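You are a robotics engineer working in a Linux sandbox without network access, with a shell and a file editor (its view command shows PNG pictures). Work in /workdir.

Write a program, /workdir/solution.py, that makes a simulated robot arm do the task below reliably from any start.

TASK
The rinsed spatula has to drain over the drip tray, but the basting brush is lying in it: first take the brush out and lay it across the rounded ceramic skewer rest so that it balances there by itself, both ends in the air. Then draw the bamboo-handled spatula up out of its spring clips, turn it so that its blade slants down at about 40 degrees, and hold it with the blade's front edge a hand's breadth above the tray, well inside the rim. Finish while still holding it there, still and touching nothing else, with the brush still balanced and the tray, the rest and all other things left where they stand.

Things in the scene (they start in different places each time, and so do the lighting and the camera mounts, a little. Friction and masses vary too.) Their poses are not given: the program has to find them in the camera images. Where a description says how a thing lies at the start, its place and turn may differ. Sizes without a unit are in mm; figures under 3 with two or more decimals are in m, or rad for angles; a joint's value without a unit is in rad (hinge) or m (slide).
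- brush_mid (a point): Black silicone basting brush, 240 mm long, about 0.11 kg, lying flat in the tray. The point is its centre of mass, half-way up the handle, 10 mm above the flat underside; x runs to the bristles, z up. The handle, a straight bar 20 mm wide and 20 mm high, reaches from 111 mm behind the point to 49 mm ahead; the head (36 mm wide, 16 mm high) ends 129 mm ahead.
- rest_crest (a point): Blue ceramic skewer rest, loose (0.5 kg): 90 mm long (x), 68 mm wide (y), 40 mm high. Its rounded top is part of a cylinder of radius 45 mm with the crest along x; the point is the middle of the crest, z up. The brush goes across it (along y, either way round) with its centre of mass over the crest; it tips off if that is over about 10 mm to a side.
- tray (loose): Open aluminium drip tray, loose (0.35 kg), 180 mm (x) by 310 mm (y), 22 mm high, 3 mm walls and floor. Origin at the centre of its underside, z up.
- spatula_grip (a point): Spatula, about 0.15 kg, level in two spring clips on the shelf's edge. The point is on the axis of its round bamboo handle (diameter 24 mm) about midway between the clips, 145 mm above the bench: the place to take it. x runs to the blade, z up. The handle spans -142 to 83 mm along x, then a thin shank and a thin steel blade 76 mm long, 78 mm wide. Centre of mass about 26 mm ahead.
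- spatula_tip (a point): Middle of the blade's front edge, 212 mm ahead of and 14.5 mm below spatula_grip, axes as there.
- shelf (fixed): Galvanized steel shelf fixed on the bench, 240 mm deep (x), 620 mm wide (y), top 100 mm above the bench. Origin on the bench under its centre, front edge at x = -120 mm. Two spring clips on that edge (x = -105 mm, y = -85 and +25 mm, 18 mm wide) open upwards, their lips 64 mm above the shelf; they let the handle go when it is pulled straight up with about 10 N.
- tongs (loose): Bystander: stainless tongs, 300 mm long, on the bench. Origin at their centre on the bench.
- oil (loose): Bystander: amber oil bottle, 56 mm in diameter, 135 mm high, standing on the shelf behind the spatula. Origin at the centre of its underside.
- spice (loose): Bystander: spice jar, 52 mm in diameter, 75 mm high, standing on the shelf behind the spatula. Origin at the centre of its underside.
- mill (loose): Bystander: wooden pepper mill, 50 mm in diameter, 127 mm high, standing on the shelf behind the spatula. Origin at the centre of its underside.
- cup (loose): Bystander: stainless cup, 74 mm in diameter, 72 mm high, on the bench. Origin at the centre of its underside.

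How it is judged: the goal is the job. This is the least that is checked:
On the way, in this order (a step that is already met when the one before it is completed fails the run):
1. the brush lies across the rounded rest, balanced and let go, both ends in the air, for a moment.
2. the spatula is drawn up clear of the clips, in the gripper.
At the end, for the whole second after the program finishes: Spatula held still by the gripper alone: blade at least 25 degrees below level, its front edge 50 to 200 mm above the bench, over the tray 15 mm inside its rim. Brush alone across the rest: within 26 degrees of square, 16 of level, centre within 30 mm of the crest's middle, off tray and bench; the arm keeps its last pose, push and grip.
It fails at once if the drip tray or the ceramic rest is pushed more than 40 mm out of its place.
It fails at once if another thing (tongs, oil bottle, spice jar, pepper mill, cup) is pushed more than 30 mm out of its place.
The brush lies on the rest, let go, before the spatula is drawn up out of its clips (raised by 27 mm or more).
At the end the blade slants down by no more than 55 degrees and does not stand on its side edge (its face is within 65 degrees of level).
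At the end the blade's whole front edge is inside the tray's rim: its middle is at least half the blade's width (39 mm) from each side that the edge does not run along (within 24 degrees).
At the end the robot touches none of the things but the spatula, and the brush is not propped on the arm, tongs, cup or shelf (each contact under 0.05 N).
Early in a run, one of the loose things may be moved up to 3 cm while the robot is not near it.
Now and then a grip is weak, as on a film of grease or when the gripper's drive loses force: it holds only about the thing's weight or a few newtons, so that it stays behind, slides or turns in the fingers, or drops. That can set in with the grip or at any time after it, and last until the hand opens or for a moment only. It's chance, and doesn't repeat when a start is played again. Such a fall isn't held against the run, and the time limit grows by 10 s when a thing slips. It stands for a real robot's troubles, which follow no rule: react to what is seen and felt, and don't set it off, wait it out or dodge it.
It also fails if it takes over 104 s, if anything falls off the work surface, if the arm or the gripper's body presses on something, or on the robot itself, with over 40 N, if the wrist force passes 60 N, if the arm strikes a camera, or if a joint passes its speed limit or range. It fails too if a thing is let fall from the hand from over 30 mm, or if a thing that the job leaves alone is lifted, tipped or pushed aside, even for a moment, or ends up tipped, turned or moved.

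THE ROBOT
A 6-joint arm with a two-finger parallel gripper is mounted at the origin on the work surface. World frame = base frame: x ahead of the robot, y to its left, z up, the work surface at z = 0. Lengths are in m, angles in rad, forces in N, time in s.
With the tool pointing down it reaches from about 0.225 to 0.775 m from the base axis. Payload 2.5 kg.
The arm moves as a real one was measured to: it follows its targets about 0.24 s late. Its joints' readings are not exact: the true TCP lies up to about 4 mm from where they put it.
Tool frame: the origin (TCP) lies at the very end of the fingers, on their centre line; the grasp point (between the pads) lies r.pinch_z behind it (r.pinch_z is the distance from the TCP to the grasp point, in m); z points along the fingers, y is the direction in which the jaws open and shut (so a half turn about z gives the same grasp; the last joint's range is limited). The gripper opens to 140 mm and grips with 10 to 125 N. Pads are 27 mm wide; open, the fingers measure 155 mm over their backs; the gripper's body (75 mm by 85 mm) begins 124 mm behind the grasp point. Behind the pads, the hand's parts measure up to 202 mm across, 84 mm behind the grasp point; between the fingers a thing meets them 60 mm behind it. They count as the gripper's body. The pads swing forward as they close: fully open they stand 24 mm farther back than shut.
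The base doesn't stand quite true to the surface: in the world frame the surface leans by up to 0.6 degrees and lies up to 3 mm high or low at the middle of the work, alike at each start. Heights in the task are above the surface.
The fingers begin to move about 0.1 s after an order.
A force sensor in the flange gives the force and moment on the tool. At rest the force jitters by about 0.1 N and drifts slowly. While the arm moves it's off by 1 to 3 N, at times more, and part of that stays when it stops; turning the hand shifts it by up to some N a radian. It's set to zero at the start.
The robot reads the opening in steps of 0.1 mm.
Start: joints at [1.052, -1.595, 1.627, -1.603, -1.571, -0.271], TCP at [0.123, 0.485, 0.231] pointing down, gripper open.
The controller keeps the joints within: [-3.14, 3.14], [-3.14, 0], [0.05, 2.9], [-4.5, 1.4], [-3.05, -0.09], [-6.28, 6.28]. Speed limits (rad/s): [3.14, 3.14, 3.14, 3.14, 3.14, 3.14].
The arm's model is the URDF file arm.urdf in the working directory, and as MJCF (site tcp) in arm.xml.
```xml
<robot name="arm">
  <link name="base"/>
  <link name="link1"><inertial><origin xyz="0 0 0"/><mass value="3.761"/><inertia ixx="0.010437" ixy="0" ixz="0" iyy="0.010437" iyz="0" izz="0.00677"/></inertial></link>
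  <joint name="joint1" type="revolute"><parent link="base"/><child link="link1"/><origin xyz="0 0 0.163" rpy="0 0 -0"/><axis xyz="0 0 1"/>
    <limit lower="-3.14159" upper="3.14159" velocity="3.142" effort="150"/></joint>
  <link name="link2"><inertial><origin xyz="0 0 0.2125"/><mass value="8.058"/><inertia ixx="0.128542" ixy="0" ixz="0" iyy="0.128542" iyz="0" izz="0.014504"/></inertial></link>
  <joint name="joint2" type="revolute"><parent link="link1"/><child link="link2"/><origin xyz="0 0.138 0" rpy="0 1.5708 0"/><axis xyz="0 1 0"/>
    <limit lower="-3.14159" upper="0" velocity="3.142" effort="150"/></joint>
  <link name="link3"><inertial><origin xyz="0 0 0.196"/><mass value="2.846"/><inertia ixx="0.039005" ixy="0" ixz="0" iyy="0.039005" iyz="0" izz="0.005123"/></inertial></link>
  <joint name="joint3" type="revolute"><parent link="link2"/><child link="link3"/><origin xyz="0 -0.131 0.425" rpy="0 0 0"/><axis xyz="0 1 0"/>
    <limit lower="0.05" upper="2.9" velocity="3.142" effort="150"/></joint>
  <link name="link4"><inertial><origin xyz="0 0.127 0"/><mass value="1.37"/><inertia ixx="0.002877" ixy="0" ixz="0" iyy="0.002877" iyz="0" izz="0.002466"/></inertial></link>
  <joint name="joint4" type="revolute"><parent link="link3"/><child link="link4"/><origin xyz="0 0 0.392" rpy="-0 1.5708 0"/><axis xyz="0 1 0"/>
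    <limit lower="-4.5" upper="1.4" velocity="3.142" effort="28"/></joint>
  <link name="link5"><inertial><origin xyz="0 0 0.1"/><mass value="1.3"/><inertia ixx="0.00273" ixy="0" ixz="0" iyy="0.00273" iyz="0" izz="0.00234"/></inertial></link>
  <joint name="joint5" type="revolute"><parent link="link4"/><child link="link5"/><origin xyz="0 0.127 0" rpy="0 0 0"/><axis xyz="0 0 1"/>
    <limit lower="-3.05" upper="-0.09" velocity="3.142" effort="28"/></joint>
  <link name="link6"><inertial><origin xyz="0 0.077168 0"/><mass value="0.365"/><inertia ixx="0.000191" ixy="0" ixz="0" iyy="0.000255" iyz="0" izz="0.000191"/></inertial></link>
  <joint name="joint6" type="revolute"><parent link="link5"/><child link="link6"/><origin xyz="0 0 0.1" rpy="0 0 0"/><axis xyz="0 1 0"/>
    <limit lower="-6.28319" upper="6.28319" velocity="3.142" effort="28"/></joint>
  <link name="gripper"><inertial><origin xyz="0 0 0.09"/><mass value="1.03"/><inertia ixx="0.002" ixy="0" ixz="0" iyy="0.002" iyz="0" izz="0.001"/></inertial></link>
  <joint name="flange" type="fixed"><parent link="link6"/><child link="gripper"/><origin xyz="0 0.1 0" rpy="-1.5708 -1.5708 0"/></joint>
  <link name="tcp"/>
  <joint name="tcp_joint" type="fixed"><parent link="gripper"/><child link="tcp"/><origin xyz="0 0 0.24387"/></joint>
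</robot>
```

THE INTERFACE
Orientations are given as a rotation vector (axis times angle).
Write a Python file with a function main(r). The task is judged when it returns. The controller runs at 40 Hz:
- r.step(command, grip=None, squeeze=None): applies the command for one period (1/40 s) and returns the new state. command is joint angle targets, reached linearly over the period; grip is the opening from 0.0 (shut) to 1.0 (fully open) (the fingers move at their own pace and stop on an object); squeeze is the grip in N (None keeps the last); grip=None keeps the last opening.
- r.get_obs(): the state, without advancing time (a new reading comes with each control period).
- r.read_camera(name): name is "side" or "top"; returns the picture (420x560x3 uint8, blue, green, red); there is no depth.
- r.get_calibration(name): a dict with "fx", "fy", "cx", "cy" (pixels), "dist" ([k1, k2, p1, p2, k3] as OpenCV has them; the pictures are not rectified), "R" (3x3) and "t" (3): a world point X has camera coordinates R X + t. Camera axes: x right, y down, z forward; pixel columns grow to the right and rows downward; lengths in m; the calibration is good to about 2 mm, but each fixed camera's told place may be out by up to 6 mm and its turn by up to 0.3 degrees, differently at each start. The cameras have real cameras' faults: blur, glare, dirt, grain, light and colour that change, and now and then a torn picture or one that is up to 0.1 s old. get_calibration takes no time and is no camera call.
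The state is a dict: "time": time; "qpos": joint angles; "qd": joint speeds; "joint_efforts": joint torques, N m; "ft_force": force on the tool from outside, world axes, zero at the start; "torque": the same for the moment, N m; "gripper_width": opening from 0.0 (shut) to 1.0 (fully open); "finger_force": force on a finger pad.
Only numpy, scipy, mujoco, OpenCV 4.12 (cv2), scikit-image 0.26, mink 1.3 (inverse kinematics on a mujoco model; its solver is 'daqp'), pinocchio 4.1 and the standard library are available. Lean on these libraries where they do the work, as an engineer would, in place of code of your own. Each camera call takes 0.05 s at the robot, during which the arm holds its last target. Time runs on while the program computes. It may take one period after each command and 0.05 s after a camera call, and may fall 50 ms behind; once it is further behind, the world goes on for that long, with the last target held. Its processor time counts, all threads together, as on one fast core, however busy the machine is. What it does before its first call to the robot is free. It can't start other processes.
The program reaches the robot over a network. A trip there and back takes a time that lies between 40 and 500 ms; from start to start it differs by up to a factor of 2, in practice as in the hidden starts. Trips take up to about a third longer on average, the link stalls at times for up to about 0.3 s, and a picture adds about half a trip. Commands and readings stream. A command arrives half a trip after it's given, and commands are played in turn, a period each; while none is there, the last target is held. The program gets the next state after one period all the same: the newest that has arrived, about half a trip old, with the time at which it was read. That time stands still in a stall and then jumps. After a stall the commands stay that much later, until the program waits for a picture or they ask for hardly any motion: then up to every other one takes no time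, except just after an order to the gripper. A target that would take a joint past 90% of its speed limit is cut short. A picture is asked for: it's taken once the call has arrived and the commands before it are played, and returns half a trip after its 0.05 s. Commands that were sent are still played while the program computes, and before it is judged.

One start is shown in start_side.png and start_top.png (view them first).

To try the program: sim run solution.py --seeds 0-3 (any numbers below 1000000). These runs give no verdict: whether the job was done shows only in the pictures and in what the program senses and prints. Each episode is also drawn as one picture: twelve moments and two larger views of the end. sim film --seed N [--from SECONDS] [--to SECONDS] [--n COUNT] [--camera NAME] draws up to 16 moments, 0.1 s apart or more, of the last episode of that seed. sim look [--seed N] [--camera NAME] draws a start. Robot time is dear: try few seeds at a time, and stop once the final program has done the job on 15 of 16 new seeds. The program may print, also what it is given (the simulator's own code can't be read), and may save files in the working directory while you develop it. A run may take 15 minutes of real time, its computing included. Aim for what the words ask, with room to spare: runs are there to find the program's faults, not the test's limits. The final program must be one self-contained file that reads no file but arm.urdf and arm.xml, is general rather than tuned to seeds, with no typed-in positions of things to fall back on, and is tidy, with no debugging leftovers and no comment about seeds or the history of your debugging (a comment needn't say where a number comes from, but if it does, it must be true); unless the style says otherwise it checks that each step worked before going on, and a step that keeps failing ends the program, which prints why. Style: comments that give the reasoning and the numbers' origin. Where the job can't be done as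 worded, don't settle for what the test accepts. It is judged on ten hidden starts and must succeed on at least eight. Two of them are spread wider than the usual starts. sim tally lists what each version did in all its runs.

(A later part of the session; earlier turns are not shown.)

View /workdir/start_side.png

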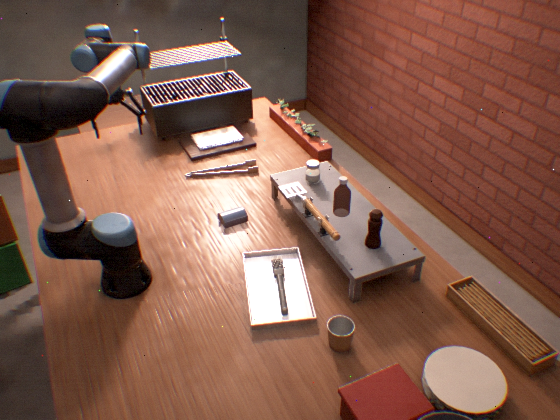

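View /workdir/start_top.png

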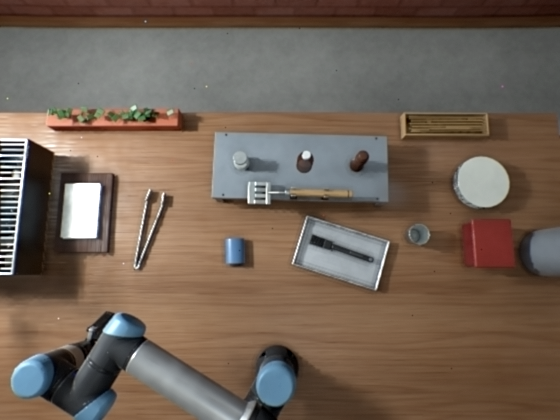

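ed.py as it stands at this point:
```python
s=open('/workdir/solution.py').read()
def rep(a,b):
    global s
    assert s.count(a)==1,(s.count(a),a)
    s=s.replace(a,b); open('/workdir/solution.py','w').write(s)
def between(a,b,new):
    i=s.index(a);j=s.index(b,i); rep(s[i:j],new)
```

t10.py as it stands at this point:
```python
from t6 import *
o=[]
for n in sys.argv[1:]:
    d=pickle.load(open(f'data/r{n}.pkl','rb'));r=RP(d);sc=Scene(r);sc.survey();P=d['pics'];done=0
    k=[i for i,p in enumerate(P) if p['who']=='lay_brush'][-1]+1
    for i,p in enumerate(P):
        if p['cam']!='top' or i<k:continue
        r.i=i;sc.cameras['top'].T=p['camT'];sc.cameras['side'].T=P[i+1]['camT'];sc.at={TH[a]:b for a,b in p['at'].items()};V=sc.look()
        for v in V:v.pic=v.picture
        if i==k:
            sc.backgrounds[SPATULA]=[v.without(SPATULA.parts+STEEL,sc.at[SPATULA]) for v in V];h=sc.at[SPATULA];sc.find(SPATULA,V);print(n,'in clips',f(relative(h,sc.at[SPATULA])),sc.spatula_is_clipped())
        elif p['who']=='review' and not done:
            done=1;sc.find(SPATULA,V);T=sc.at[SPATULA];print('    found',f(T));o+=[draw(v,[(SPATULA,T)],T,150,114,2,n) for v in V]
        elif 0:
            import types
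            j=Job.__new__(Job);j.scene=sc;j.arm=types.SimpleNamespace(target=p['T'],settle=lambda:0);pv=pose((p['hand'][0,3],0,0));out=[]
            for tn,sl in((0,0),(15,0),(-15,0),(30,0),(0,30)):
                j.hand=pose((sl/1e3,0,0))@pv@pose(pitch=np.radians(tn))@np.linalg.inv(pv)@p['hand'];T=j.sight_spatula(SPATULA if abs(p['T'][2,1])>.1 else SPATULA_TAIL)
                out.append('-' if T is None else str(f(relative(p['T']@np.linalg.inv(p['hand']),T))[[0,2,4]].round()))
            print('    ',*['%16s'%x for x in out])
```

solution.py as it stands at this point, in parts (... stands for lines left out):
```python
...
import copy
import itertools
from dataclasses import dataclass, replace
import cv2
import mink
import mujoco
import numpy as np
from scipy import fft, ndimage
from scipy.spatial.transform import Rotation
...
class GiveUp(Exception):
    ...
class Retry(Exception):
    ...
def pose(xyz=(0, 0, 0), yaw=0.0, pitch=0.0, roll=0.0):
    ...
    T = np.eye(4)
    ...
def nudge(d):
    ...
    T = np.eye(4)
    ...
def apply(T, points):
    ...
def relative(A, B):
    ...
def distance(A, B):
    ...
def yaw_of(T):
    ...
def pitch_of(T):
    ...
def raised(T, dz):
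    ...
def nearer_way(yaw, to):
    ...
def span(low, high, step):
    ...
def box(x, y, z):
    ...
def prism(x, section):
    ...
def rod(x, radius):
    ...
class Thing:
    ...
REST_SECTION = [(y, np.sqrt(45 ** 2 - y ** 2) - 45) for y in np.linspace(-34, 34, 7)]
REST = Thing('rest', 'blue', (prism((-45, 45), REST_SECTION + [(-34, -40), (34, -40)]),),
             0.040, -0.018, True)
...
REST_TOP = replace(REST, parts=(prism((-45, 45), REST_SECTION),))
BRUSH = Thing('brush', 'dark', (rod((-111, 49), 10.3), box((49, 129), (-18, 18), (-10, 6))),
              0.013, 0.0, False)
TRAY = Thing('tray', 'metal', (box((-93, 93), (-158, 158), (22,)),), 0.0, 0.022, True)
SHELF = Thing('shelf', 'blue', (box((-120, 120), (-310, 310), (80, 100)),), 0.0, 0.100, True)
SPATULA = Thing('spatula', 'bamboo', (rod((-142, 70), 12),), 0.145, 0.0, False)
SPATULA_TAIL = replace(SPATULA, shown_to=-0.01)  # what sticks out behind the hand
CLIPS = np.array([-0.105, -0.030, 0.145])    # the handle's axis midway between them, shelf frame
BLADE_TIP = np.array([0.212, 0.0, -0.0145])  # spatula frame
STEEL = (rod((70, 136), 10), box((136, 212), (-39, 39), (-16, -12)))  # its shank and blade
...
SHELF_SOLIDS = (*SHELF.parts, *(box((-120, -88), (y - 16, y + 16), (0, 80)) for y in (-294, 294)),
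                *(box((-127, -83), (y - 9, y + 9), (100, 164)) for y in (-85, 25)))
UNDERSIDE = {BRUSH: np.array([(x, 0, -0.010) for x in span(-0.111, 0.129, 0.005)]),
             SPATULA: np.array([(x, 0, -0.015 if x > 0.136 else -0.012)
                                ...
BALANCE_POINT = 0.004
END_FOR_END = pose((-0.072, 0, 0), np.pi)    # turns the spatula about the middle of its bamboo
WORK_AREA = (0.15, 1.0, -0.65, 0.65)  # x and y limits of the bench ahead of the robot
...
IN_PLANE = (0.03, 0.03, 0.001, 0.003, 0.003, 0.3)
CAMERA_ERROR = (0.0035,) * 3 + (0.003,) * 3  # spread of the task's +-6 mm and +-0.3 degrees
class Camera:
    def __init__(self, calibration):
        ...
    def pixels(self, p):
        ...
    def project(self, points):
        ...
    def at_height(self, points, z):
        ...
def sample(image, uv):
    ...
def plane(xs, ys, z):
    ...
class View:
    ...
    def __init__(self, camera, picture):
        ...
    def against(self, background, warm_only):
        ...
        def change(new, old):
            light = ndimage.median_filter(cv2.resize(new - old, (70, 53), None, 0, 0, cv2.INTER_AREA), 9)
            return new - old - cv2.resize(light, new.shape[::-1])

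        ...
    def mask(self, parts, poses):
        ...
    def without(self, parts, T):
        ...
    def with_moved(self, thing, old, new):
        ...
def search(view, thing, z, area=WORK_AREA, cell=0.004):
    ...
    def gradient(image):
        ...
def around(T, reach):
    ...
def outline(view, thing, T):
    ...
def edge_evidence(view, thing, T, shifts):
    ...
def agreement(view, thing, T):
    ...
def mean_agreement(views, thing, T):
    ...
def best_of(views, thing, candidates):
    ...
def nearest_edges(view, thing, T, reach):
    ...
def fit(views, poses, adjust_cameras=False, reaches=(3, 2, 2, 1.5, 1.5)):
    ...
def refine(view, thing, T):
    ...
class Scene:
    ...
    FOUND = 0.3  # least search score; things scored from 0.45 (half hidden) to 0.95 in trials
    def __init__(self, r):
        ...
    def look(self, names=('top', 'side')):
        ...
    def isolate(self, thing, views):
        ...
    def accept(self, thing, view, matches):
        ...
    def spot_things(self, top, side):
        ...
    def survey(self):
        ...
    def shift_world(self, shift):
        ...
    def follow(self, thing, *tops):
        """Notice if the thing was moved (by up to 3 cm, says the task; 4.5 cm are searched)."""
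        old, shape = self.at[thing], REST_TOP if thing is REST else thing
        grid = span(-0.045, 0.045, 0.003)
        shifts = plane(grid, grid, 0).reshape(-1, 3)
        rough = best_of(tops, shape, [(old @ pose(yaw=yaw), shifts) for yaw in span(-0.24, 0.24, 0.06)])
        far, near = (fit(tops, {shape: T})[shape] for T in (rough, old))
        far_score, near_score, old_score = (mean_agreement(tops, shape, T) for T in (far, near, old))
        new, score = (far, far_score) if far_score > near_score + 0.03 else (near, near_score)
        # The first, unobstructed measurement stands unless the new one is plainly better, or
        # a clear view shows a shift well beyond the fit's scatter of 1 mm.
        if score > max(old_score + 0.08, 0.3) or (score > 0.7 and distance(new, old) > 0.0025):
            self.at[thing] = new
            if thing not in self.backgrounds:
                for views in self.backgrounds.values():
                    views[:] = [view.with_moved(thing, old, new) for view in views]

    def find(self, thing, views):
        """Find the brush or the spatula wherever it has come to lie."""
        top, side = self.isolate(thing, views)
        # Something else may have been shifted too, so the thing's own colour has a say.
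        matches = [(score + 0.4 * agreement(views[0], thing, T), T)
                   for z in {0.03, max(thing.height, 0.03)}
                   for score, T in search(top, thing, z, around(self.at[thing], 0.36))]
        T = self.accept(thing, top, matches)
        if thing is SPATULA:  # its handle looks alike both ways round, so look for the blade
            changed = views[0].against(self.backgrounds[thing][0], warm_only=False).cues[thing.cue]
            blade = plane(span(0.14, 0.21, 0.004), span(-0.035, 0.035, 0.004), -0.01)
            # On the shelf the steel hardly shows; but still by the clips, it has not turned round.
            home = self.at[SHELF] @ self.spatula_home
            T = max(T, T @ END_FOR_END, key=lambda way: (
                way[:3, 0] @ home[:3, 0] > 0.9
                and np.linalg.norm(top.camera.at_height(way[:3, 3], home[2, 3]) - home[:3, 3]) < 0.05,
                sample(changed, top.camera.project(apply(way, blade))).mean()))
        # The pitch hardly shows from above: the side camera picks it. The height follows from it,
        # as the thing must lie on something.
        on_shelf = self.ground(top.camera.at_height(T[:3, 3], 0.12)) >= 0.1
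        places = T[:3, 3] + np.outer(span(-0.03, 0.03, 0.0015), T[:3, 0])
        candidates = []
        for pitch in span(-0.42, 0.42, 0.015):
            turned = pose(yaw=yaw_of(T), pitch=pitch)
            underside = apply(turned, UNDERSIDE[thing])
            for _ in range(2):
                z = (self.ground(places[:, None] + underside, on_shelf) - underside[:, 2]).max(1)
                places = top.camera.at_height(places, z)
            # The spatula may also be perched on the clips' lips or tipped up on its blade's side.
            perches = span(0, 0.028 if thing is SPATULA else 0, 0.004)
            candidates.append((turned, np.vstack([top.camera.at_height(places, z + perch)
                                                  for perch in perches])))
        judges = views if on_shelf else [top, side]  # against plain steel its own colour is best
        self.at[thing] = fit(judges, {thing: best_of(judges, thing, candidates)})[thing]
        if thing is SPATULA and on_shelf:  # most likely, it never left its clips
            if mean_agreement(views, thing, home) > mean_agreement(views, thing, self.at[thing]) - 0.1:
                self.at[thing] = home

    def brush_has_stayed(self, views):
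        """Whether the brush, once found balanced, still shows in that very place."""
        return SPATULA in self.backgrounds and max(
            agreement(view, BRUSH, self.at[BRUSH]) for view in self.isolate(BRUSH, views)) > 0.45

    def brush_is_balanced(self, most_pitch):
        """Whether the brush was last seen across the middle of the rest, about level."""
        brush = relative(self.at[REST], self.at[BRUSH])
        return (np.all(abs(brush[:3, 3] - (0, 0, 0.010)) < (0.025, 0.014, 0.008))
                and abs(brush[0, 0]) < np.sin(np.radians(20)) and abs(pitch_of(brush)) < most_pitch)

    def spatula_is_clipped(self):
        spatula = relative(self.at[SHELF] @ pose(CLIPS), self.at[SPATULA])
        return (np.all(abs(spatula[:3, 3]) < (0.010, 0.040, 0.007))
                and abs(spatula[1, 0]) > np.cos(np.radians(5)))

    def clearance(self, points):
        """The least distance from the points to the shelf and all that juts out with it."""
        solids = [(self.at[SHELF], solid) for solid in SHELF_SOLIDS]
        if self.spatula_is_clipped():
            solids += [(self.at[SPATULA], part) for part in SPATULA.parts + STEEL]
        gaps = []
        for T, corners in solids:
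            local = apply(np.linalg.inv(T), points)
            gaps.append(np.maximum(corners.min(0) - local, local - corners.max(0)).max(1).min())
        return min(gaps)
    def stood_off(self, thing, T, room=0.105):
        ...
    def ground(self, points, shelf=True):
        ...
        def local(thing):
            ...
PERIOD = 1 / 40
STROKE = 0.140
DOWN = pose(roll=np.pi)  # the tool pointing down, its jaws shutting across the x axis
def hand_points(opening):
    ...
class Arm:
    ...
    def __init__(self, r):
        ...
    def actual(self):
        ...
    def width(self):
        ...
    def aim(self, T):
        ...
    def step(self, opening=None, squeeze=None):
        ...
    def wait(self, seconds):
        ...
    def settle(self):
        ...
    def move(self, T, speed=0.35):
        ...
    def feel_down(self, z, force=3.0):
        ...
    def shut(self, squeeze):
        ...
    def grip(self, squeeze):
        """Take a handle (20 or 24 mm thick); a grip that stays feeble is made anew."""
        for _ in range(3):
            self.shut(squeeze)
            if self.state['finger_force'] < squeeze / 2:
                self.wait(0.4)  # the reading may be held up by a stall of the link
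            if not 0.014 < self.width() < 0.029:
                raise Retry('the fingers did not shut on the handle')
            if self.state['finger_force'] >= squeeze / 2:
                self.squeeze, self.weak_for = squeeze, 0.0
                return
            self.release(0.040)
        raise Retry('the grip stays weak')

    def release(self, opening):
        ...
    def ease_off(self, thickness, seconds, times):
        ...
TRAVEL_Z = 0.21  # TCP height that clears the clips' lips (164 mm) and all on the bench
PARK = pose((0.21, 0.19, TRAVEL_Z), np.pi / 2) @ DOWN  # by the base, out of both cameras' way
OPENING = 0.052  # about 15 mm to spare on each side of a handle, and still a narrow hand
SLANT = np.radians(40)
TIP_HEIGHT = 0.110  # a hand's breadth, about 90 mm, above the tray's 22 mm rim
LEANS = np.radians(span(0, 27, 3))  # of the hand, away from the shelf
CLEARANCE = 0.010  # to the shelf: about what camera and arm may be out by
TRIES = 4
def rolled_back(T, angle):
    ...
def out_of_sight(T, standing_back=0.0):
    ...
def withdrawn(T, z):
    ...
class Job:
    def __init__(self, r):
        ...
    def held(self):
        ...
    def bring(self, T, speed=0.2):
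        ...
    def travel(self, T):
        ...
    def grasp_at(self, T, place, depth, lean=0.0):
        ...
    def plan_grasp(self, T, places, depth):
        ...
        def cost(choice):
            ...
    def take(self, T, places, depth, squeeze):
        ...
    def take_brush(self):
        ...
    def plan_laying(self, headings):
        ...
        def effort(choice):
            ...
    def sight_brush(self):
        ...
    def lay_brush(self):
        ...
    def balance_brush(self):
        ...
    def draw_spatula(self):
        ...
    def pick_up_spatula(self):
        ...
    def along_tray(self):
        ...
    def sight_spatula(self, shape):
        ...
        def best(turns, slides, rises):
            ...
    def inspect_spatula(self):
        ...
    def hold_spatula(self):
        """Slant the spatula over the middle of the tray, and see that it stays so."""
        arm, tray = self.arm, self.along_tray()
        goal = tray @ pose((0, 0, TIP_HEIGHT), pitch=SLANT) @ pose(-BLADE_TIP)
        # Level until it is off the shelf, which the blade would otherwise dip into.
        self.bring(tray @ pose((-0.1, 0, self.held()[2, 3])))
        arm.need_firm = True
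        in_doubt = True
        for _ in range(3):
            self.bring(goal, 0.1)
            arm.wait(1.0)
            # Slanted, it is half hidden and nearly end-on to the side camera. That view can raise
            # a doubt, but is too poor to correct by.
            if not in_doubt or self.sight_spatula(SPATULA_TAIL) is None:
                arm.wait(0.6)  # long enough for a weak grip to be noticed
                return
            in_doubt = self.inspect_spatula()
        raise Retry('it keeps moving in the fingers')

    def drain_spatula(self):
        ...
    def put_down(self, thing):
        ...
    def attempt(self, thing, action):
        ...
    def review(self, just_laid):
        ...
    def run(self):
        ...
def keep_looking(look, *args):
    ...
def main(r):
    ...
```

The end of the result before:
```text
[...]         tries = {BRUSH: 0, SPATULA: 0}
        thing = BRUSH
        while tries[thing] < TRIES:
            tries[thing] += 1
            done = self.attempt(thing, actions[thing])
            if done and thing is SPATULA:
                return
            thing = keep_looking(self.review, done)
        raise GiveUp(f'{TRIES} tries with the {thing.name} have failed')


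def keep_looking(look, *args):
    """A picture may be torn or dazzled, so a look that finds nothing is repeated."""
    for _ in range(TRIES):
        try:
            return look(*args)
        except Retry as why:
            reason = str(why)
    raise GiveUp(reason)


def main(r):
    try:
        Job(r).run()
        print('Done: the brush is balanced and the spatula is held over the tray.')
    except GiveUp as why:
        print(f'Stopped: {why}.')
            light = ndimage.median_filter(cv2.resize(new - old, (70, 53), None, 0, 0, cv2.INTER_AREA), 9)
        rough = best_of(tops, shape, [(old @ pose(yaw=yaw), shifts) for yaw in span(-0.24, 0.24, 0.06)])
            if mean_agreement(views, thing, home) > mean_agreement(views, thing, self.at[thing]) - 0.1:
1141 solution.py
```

```bash
cd /workdir; python3 - <<'E'
from ed import *
between("        if thing is SPATULA:  # its handle looks alike","    def brush_has_stayed",'''        on_shelf = self.ground(top.camera.at_height(T[:3, 3], 0.12)) >= 0.1
        judges = views if on_shelf else [top, side]  # against plain steel its own colour is best
        if thing is BRUSH:
            self.at[BRUSH] = self.resting_pose(BRUSH, T, judges, on_shelf)
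            return
        home = self.at[SHELF] @ self.spatula_home
        T = self.resting_pose(SPATULA, self.blade_first(T, home, views[0]), judges, on_shelf)
        # In case of doubt it has never left its clips.
        at_home, elsewhere = (mean_agreement(views, SPATULA, place) for place in (home, T))
        self.at[SPATULA] = home if on_shelf and at_home > elsewhere - 0.1 else T

    def blade_first(self, T, home, top):
        """The handle looks alike both ways round: the blade is where the picture has changed."""
        changed = top.against(self.backgrounds[SPATULA][0], warm_only=False).cues[SPATULA.cue]
        blade = plane(span(0.14, 0.21, 0.004), span(-0.035, 0.035, 0.004), -0.01)

        def likelihood(way):
            # Steel hardly shows on the shelf; but if still by its clips, it has not turned round.
            offset = top.camera.at_height(way[:3, 3], home[2, 3]) - home[:3, 3]
            as_it_was = way[:3, 0] @ home[:3, 0] > 0.9 and np.linalg.norm(offset) < 0.05
            return as_it_was, sample(changed, top.camera.project(apply(way, blade))).mean()

        return max(T, T @ END_FOR_END, key=likelihood)

    def resting_pose(self, thing, T, views, on_shelf):
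        """Complete a pose seen from above.

        The side camera picks the pitch. The height follows, as the thing must lie on something.
        """
        camera = views[0].camera
        places = T[:3, 3] + np.outer(span(-0.03, 0.03, 0.0015), T[:3, 0])
        # The spatula may also be perched on the clips' lips or tipped up on its blade's side.
        perches = span(0, 0.028 if thing is SPATULA else 0, 0.004)
        candidates = []
        for pitch in span(-0.42, 0.42, 0.015):
            turned = pose(yaw=yaw_of(T), pitch=pitch)
            underside = apply(turned, UNDERSIDE[thing])
            for _ in range(2):
                z = (self.ground(places[:, None] + underside, on_shelf) - underside[:, 2]).max(1)
                places = camera.at_height(places, z)
            candidates.append((turned, np.vstack([camera.at_height(places, z + perch)
                                                  for perch in perches])))
        return fit(views, {thing: best_of(views, thing, candidates)})[thing]

''')
rep("""            light = ndimage.median_filter(cv2.resize(new - old, (70, 53), None, 0, 0, cv2.INTER_AREA), 9)
            return new - old - cv2.resize(light, new.shape[::-1])""","""            # What changes over wide areas, 72 pixels across, is the light.
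            coarse = cv2.resize(new - old, None, fx=1 / 8, fy=1 / 8, interpolation=cv2.INTER_AREA)
            return new - old - cv2.resize(ndimage.median_filter(coarse, 9), new.shape[::-1])""")
rep("""        rough = best_of(tops, shape, [(old @ pose(yaw=yaw), shifts) for yaw in span(-0.24, 0.24, 0.06)])
""","""        rough = best_of(tops, shape, [(old @ pose(yaw=yaw), shifts)
                                      for yaw in span(-0.24, 0.24, 0.06)])
""")
rep("""                arm.wait(0.6)  # long enough for a weak grip to be noticed
                return
""","""                arm.wait(0.6)  # for fresh readings of the grip
                if arm.weak_for == 0:
                    return
""")
rep("""        if not 0.014 < self.width()""","""        if not 0.014 < self.width()""")
E
python3 t10.py 22 23 24 27 29; cat > fin.sh <<'E'
#!/bin/bash
for s in "$@"; do sim run solution.py --seeds $s > data/final_$s.txt & done; wait
for s in "$@"; do grep -v -e printed -e '^1 run' -e drawn data/final_$s.txt | sed 's/(forces smoothed.*limit)//'; done
E
cat > ends.py <<'E'
import sys,re,subprocess,cv2,os,numpy as np
o=[]
for s in sys.argv[1:]:
    p=re.search(r'picture: (\S+)',open(f'data/final_{s}.txt').read())[1];a=cv2.imread(p)[675:]
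    im=np.hstack([a[140:320,130:500],a[130:350,750:1020][20:200]]);im=cv2.resize(im,None,fx=1.5,fy=1.5,interpolation=2)
    o.append(cv2.putText(im,s,(3,18),0,.6,(0,255,255),2))
cv2.imwrite('m.png',np.vstack([np.hstack(o[i:i+2]) for i in range(0,len(o),2)]))
E
chmod +x fin.sh; ./fin.sh 1001 1002 1003 1004; ./fin.sh 1005 1006 1007 1008; python3 ends.py $(seq 1001 1008)
```

View /workdir/m.png

```text
22 in clips [ 0.  0. -0. -0. -0.] True
    found [376.2 113.9  37.5  84.8   4.3]
23 in clips [ 0.  0. -0. -0.  0.] True
    found [ 499.4 -212.2   39.6   92.6   -0.8]
24 in clips [-0. -0.  0.  0.  0.] True
    found [ 459.2 -364.6   34.9   77.    -5.1]
27 in clips [ 0.  0. -0. -0.  0.] True
    found [ 584.  -104.4  148.3   86.2    2.6]
29 in clips [-0.  0.  0.  0. -0.] True
    found [597.5 -23.2 155.1  86.7   6. ]
seed 1001: ran (48.16 s, 1.6 s of it while the program computed)
  peaks : {'wrist_N': 17.69, 'joint_speed': 0.55}
    Done: the brush is balanced and the spatula is held over the tray.
seed 1002: ran (47.79 s, 1.55 s of it while the program computed)
  peaks : {'wrist_N': 14.34, 'joint_speed': 0.34}
    Done: the brush is balanced and the spatula is held over the tray.
seed 1003: ran (48.74 s, 1.56 s of it while the program computed)
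  peaks : {'wrist_N': 18.92, 'joint_speed': 0.52}
    Done: the brush is balanced and the spatula is held over the tray.
seed 1004: ran (46.29 s, 1.65 s of it while the program computed)
  peaks : {'wrist_N': 16.81, 'joint_speed': 0.43}
    Done: the brush is balanced and the spatula is held over the tray.
seed 1005: ran (48.77 s, 1.69 s of it while the program computed)
  peaks : {'wrist_N': 18.65, 'joint_speed': 0.37}
    Done: the brush is balanced and the spatula is held over the tray.
seed 1006: ran (52.39 s, 1.62 s of it while the program computed)
  peaks : {'wrist_N': 16.55, 'joint_speed': 0.52}
    Done: the brush is balanced and the spatula is held over the tray.
seed 1007: ran (51.08 s, 1.66 s of it while the program computed)
  peaks : {'wrist_N': 18.17, 'joint_speed': 0.39}
    Done: the brush is balanced and the spatula is held over the tray.
seed 1008: ran (44.68 s, 1.38 s of it while the program computed)
  peaks : {'wrist_N': 17.98, 'joint_speed': 0.36}
    Done: the brush is balanced and the spatula is held over the tray.
```

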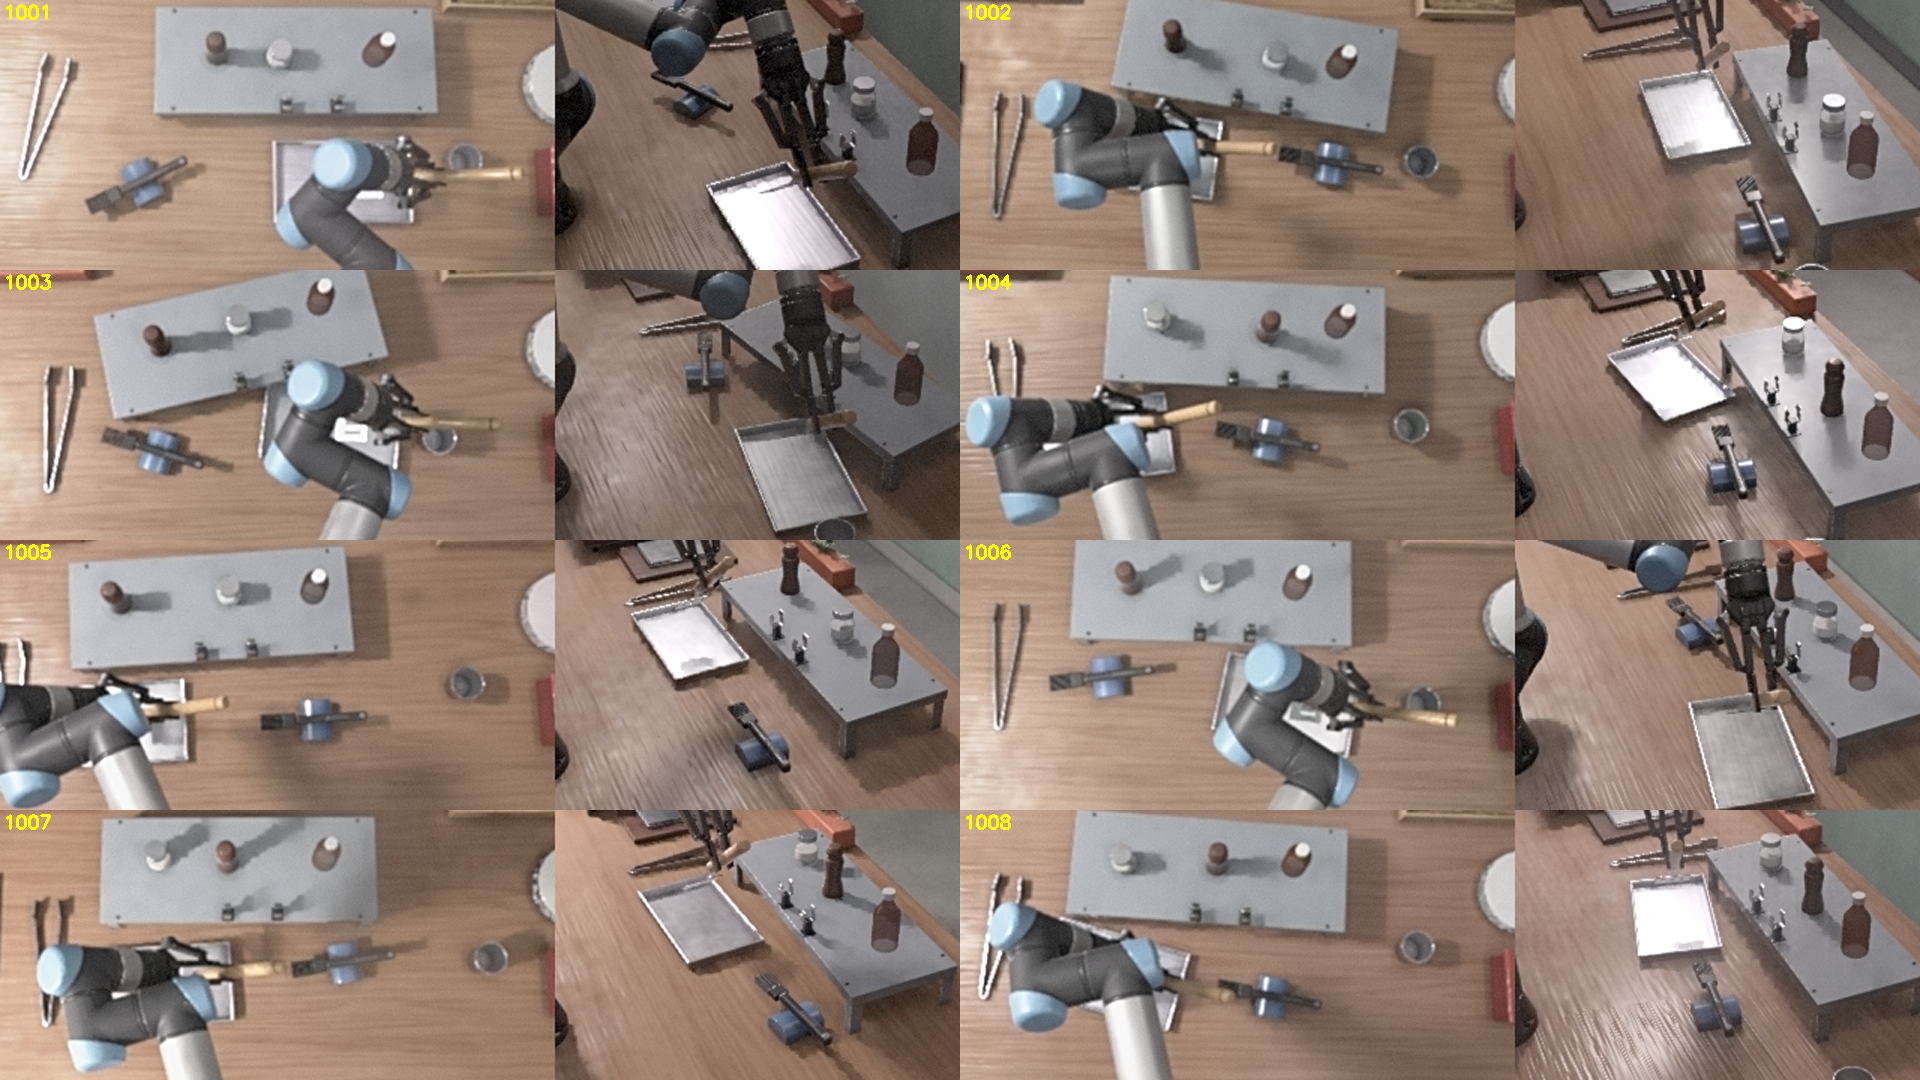

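```bash
cd /workdir; ./fin.sh 1009 1010 1011 1012; ./fin.sh 1013 1014 1015 1016; python3 ends.py $(seq 1009 1016); sim tally | tail -22; sed -n 1,135p solution.py
```

View /workdir/m.png

```text
seed 1009: ran (48.03 s, 1.54 s of it while the program computed)
  peaks : {'wrist_N': 15.68, 'joint_speed': 0.42}
    Done: the brush is balanced and the spatula is held over the tray.
seed 1010: ran (54.64 s, 1.54 s of it while the program computed)
  peaks : {'wrist_N': 17.25, 'joint_speed': 0.43}
    Done: the brush is balanced and the spatula is held over the tray.
seed 1011: ran (46.43 s, 1.65 s of it while the program computed)
  peaks : {'wrist_N': 16.8, 'joint_speed': 0.42}
    Done: the brush is balanced and the spatula is held over the tray.
seed 1012: ran (50.68 s, 2.0 s of it while the program computed)
  peaks : {'wrist_N': 15.57, 'joint_speed': 0.41}
    Done: the brush is balanced and the spatula is held over the tray.
seed 1013: ran (51.49 s, 1.52 s of it while the program computed)
  peaks : {'wrist_N': 18.16, 'joint_speed': 0.53}
    Done: the brush is balanced and the spatula is held over the tray.
seed 1014: ran (49.23 s, 1.57 s of it while the program computed)
  peaks : {'wrist_N': 15.14, 'joint_speed': 0.41}
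    Done: the brush is balanced and the spatula is held over the tray.
seed 1015: ran (54.14 s, 1.61 s of it while the program computed)
  peaks : {'wrist_N': 22.34, 'joint_speed': 0.55}
    Done: the brush is balanced and the spatula is held over the tray.
seed 1016: ran (51.33 s, 1.57 s of it while the program computed)
  peaks : {'wrist_N': 18.49, 'joint_speed': 0.38}
    Done: the brush is balanced and the spatula is held over the tray.
versions 1-23: 42 runs
version 24, dev_60.py: 1 runs, on seeds 60; peak wrist force 16 N, highest fall 0 mm, largest shift of a thing to be left alone 1 mm
version 25, dev_90.py: 1 runs, on seeds 90; peak wrist force 14 N, highest fall 0 mm, largest shift of a thing to be left alone 0 mm
version 26, dev_23.py: 1 runs, on seeds 23; peak wrist force 15 N, highest fall 140 mm, largest shift of a thing to be left alone 0 mm
version 27, dev_22.py: 1 runs, on seeds 22; peak wrist force 21 N, highest fall 0 mm, largest shift of a thing to be left alone 0 mm
version 28, dev_25.py: 1 runs, on seeds 25; peak wrist force 19 N, highest fall 6 mm, largest shift of a thing to be left alone 0 mm
version 29, dev_24.py: 1 runs, on seeds 24; peak wrist force 15 N, highest fall 117 mm, largest shift of a thing to be left alone 0 mm
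version 30, dev_27.py: 1 runs, on seeds 27; peak wrist force 20 N, highest fall 6 mm, largest shift of a thing to be left alone 0 mm
version 31, dev_26.py: 1 runs, on seeds 26; peak wrist force 17 N, highest fall 0 mm, largest shift of a thing to be left alone 118 mm
version 32, dev_28.py: 1 runs, on seeds 28; peak wrist force 5 N, highest fall 5 mm, largest shift of a thing to be left alone 0 mm
version 33, dev_29.py: 1 runs, on seeds 29; peak wrist force 18 N, highest fall 19 mm, largest shift of a thing to be left alone 0 mm
version 34, dev_26.py: 1 runs, on seeds 26; peak wrist force 18 N, highest fall 47 mm, largest shift of a thing to be left alone 0 mm
version 35, solution.py as it stands: 16 runs, on seeds 1001-1016; peak wrist force 22 N, highest fall 0 mm, largest shift of a thing to be left alone 0 mm
"""Balance the basting brush on the skewer rest, then hold the spatula over the drip tray.

Things are found by fitting their outlines to the pictures. A pixel covers about 3.5 mm and the
cameras may be out by 10 mm, while the brush must be placed to a few mm. So the held brush and the
rest are measured in one and the same picture, where the errors of camera and arm cancel.

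The job is one loop: stand back, look, and do the first step that is not yet done. A slip or a
drop thus needs no plan of its own: the thing is found where it lies and taken again.

Lengths are in m and angles in rad; only the shapes are written in mm, as the task gives them.
"""
import copy
import itertools
from dataclasses import dataclass, replace

import cv2
import mink
import mujoco
import numpy as np
from scipy import fft, ndimage
from scipy.spatial.transform import Rotation

cv2.setNumThreads(1)  # the time of all threads is charged, so more of them gain nothing


class GiveUp(Exception):
    """The job cannot go on."""


class Retry(Exception):
    """A step went wrong, but may be tried again after a fresh look."""


# ---------------------------------------------------------------- poses, as 4x4 matrices

def pose(xyz=(0, 0, 0), yaw=0.0, pitch=0.0, roll=0.0):
    """A positive pitch points the x axis downwards."""
    T = np.eye(4)
    T[:3, :3] = Rotation.from_euler('ZYX', [yaw, pitch, roll]).as_matrix()
    T[:3, 3] = xyz
    return T


def nudge(d):
    """The pose given by a shift d[:3] and a rotation vector d[3:]."""
    T = np.eye(4)
    T[:3, :3] = Rotation.from_rotvec(d[3:]).as_matrix()
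    T[:3, 3] = d[:3]
    return T


def apply(T, points):
    return np.asarray(points) @ T[:3, :3].T + T[:3, 3]


def relative(A, B):
    """Pose B in the frame of A."""
    return np.linalg.solve(A, B)


def distance(A, B):
    return np.linalg.norm(A[:3, 3] - B[:3, 3])


def yaw_of(T):
    return np.arctan2(T[1, 0], T[0, 0])


def pitch_of(T):
    return -np.arcsin(np.clip(T[2, 0], -1, 1))


def raised(T, dz):
    return pose((0, 0, dz)) @ T


def nearer_way(yaw, to):
    """The heading yaw or its opposite, whichever is nearer to the heading `to`."""
    return yaw if np.cos(yaw - to) >= 0 else yaw + np.pi


def span(low, high, step):
    return np.arange(low, high + step / 2, step)


# ---------------------------------------------------------------- the things

def box(x, y, z):
    return np.array(list(itertools.product(x, y, z))) / 1000


def prism(x, section):
    return np.array([(end, *yz) for end in x for yz in section]) / 1000


def rod(x, radius):
    return prism(x, [(radius * np.sin(a), radius * np.cos(a)) for a in np.arange(12) * np.pi / 6])


@dataclass(frozen=True, eq=False)
class Thing:
    name: str
    cue: str          # the colour cue in which it stands out from what is around it
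    parts: tuple      # corners of the convex parts that make up its outline
    height: float     # of its origin above the bench at the start
    outline_z: float  # height above its origin of the outline seen from the top
    symmetric: bool   # looks the same after a half turn
    shown_to: float = np.inf  # its outline is taken to be hidden beyond this x


# Sizes are the task's, but for three that were read off averaged pictures: the brush's handle
# looks rounded, the tray's rim stands out by 3 mm, and the bamboo ends in a ferrule at x = 70 mm.
REST_SECTION = [(y, np.sqrt(45 ** 2 - y ** 2) - 45) for y in np.linspace(-34, 34, 7)]
REST = Thing('rest', 'blue', (prism((-45, 45), REST_SECTION + [(-34, -40), (34, -40)]),),
             0.040, -0.018, True)
# From above, the rest's upright flanks hardly look blue, and would put it 2 mm out.
REST_TOP = replace(REST, parts=(prism((-45, 45), REST_SECTION),))
BRUSH = Thing('brush', 'dark', (rod((-111, 49), 10.3), box((49, 129), (-18, 18), (-10, 6))),
              0.013, 0.0, False)
TRAY = Thing('tray', 'metal', (box((-93, 93), (-158, 158), (22,)),), 0.0, 0.022, True)
SHELF = Thing('shelf', 'blue', (box((-120, 120), (-310, 310), (80, 100)),), 0.0, 0.100, True)
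SPATULA = Thing('spatula', 'bamboo', (rod((-142, 70), 12),), 0.145, 0.0, False)
SPATULA_TAIL = replace(SPATULA, shown_to=-0.01)  # what sticks out behind the hand

CLIPS = np.array([-0.105, -0.030, 0.145])    # the handle's axis midway between them, shelf frame
BLADE_TIP = np.array([0.212, 0.0, -0.0145])  # spatula frame
STEEL = (rod((70, 136), 10), box((136, 212), (-39, 39), (-16, -12)))  # its shank and blade
# The plate, the front legs and the clips. Their thicknesses are read off the pictures.
SHELF_SOLIDS = (*SHELF.parts, *(box((-120, -88), (y - 16, y + 16), (0, 80)) for y in (-294, 294)),
                *(box((-127, -83), (y - 9, y + 9), (100, 164)) for y in (-85, 25)))
UNDERSIDE = {BRUSH: np.array([(x, 0, -0.010) for x in span(-0.111, 0.129, 0.005)]),
             SPATULA: np.array([(x, 0, -0.015 if x > 0.136 else -0.012)
                                for x in span(-0.142, 0.212, 0.006)])}
# The brush balances this far ahead of where its outline puts the centre of mass: measured from
# its resting tilt, laid both ways round.
```

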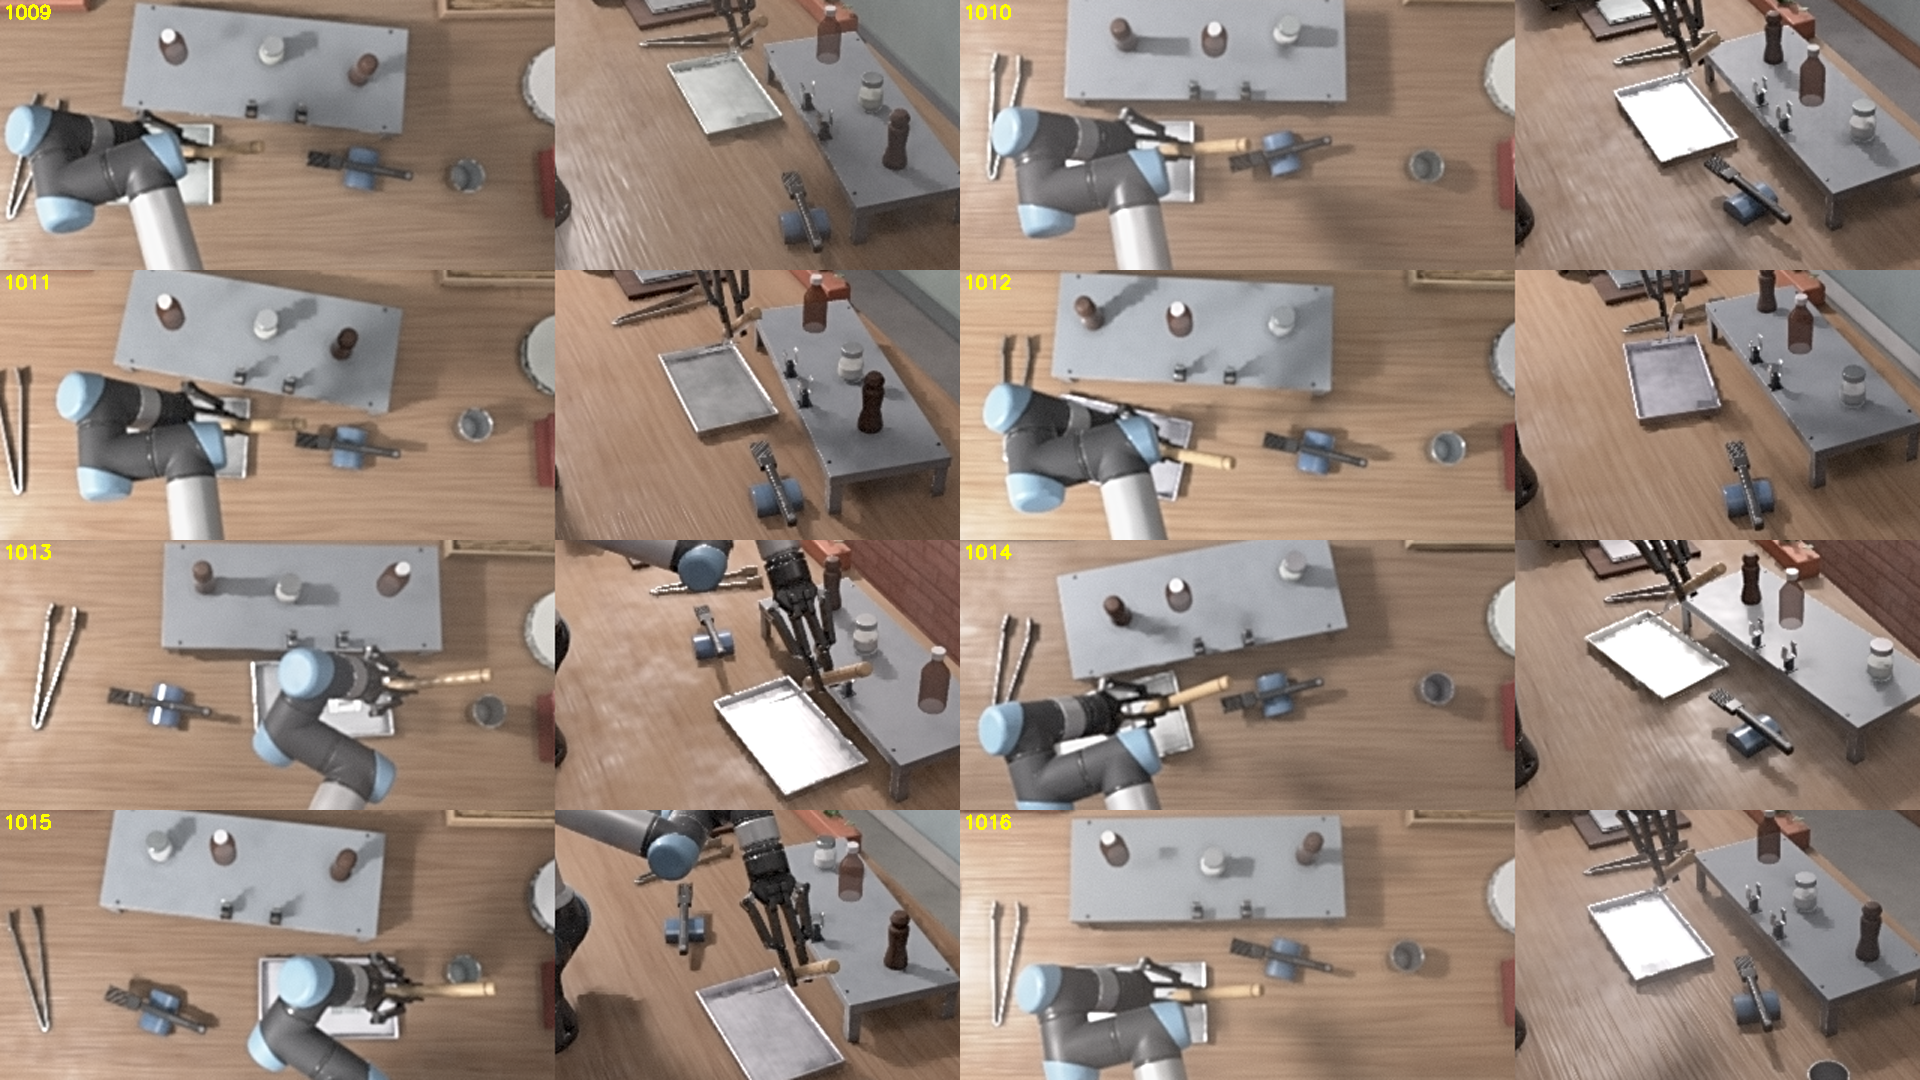

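```bash
cd /workdir; python3 - <<'E'
import pickle,subprocess,shutil
L=pickle.load(open('data/r26.pkl','rb'))['log']
for l in [l for l in L if 44<l['time']<61][::24]: print(round(l['time'],1),(l['T'][:3,3]*1e3).round(),round(l['gripper_width']*140,1),round(l['finger_force'],1),l['ft_force'].round(1))
p=subprocess.run('sim film --seed 26 --from 45 --to 61 --n 9 --camera side',shell=True,capture_output=True,text=True).stdout.split()[-1];shutil.copy(p,'/tmp/f.png')
E
mkdir -p dev; mv an.py cap.py ed.py ends.py exp.py mot*.py pl*.py pr.py rec.py t*.py v.py vis.py *.sh m.png s.png t.png looks data dev/; rm -rf __pycache__; ls; sim tally | tail -1
```

View /tmp/f.png

```text
44.0 [465.  82. 201.] 20.9 58.9 [-0.1 -0.4 -1.8]
44.6 [453.  36. 232.] 20.9 58.9 [-0.6  0.5 -1.4]
45.2 [453.  36. 233.] 23.9 1.0 [-0.2 -0.8 -1.3]
45.8 [457.  51. 230.] 23.9 1.0 [-0.3 -0.7 -1.7]
46.4 [493. 197. 200.] 23.9 1.0 [-1.2 -2.2 -2.1]
47.0 [516. 291. 181.] 23.9 1.0 [ 0.8  0.5 -2.2]
47.6 [500. 225. 166.] 23.9 1.0 [ 0.1  0.  -1.4]
48.2 [487. 173. 132.] 23.9 0.9 [ 0.8 -0.6 -1.8]
48.8 [478. 137.  87.] 23.9 0.8 [-1.1  0.8 -1.1]
49.4 [472. 112.  37.] 23.9 0.0 [ 0.7 -0.5  0.1]
50.0 [472. 112.  37.] 23.9 0.1 [0.2 0.5 0.2]
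50.6 [472. 112.  35.] 23.9 0.1 [0.2 0.3 0.6]
51.2 [472. 112.  33.] 23.9 0.9 [-0.   0.   1.7]
51.8 [472. 112.  31.] 23.9 1.0 [-0.2  0.3  1.6]
52.4 [472. 112.  28.] 23.9 1.0 [-0.2  0.4  1.7]
53.0 [472. 112.  26.] 23.9 1.0 [-0.3 -0.3  1.7]
53.6 [472. 112.  24.] 23.9 1.1 [-0.4 -0.   1.8]
54.2 [472. 112.  22.] 23.9 1.1 [-0.4 -0.3  2.1]
54.8 [472. 112.  20.] 23.9 1.1 [-0.3 -0.2  2.1]
55.4 [472. 112.  17.] 23.9 1.2 [-0.6  0.   1.8]
56.0 [472. 112.  15.] 23.9 1.2 [-0.4  0.   2.1]
56.6 [472. 112.  13.] 23.9 1.3 [-0.7  0.3  2.2]
57.2 [472. 112.  11.] 23.9 1.3 [-0.6  0.2  2.4]
57.8 [472. 112.   8.] 23.9 1.3 [-0.5 -0.3  2.5]
58.4 [472. 112.   6.] 23.9 1.4 [-0.8  0.2  2.2]
59.0 [472. 112.   5.] 23.9 1.4 [-0.6  0.2  2.3]
59.6 [472. 112.   5.] 23.9 1.4 [-0.7 -0.   2.6]
60.2 [472. 112.  36.] 40.0 0.0 [ 0.1  0.  -0.1]
60.8 [472. 112. 121.] 40.0 0.0 [-0.4  0.1  0.2]
arm.urdf
arm.xml
dev
pics
solution.py
start_side.png
start_top.png
version 35, solution.py as it stands: 16 runs, on seeds 1001-1016; peak wrist force 22 N, highest fall 0 mm, largest shift of a thing to be left alone 0 mm
```

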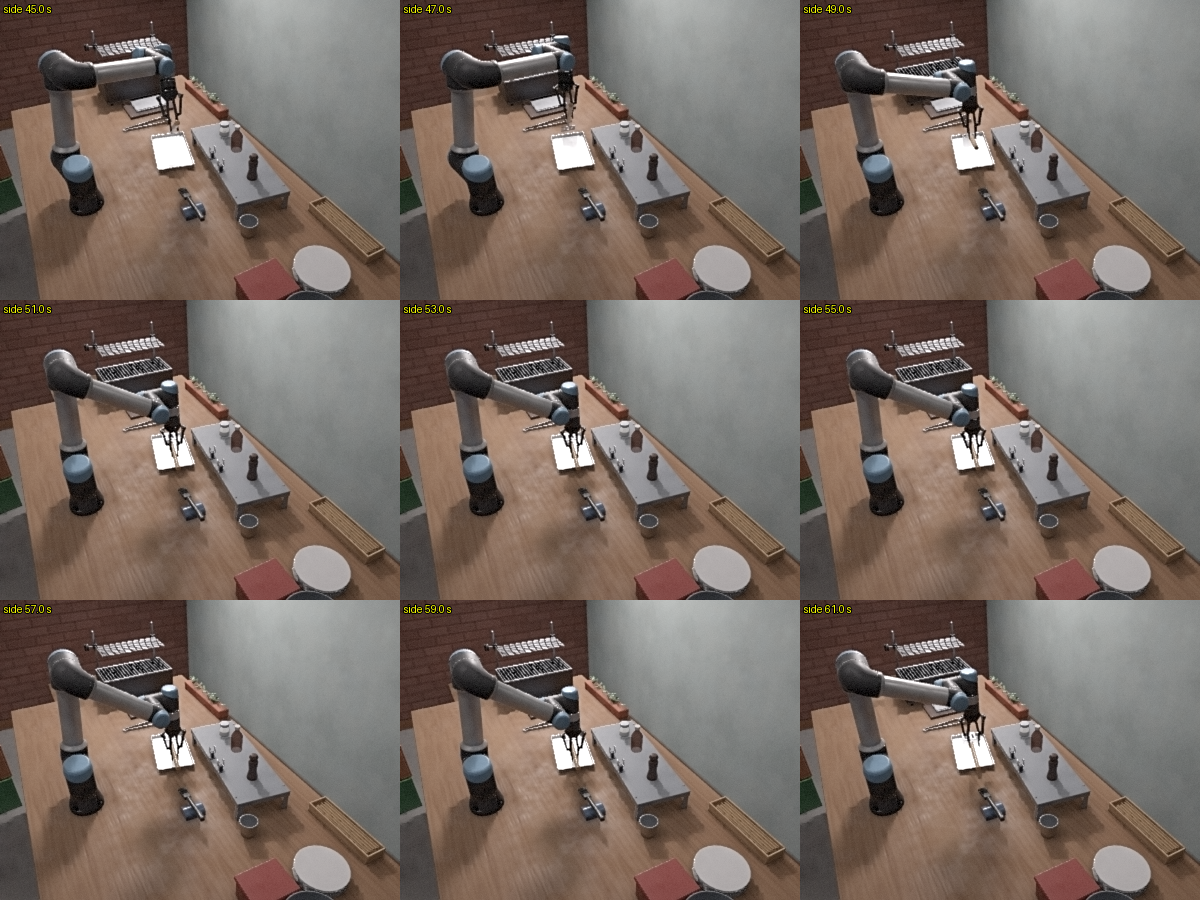

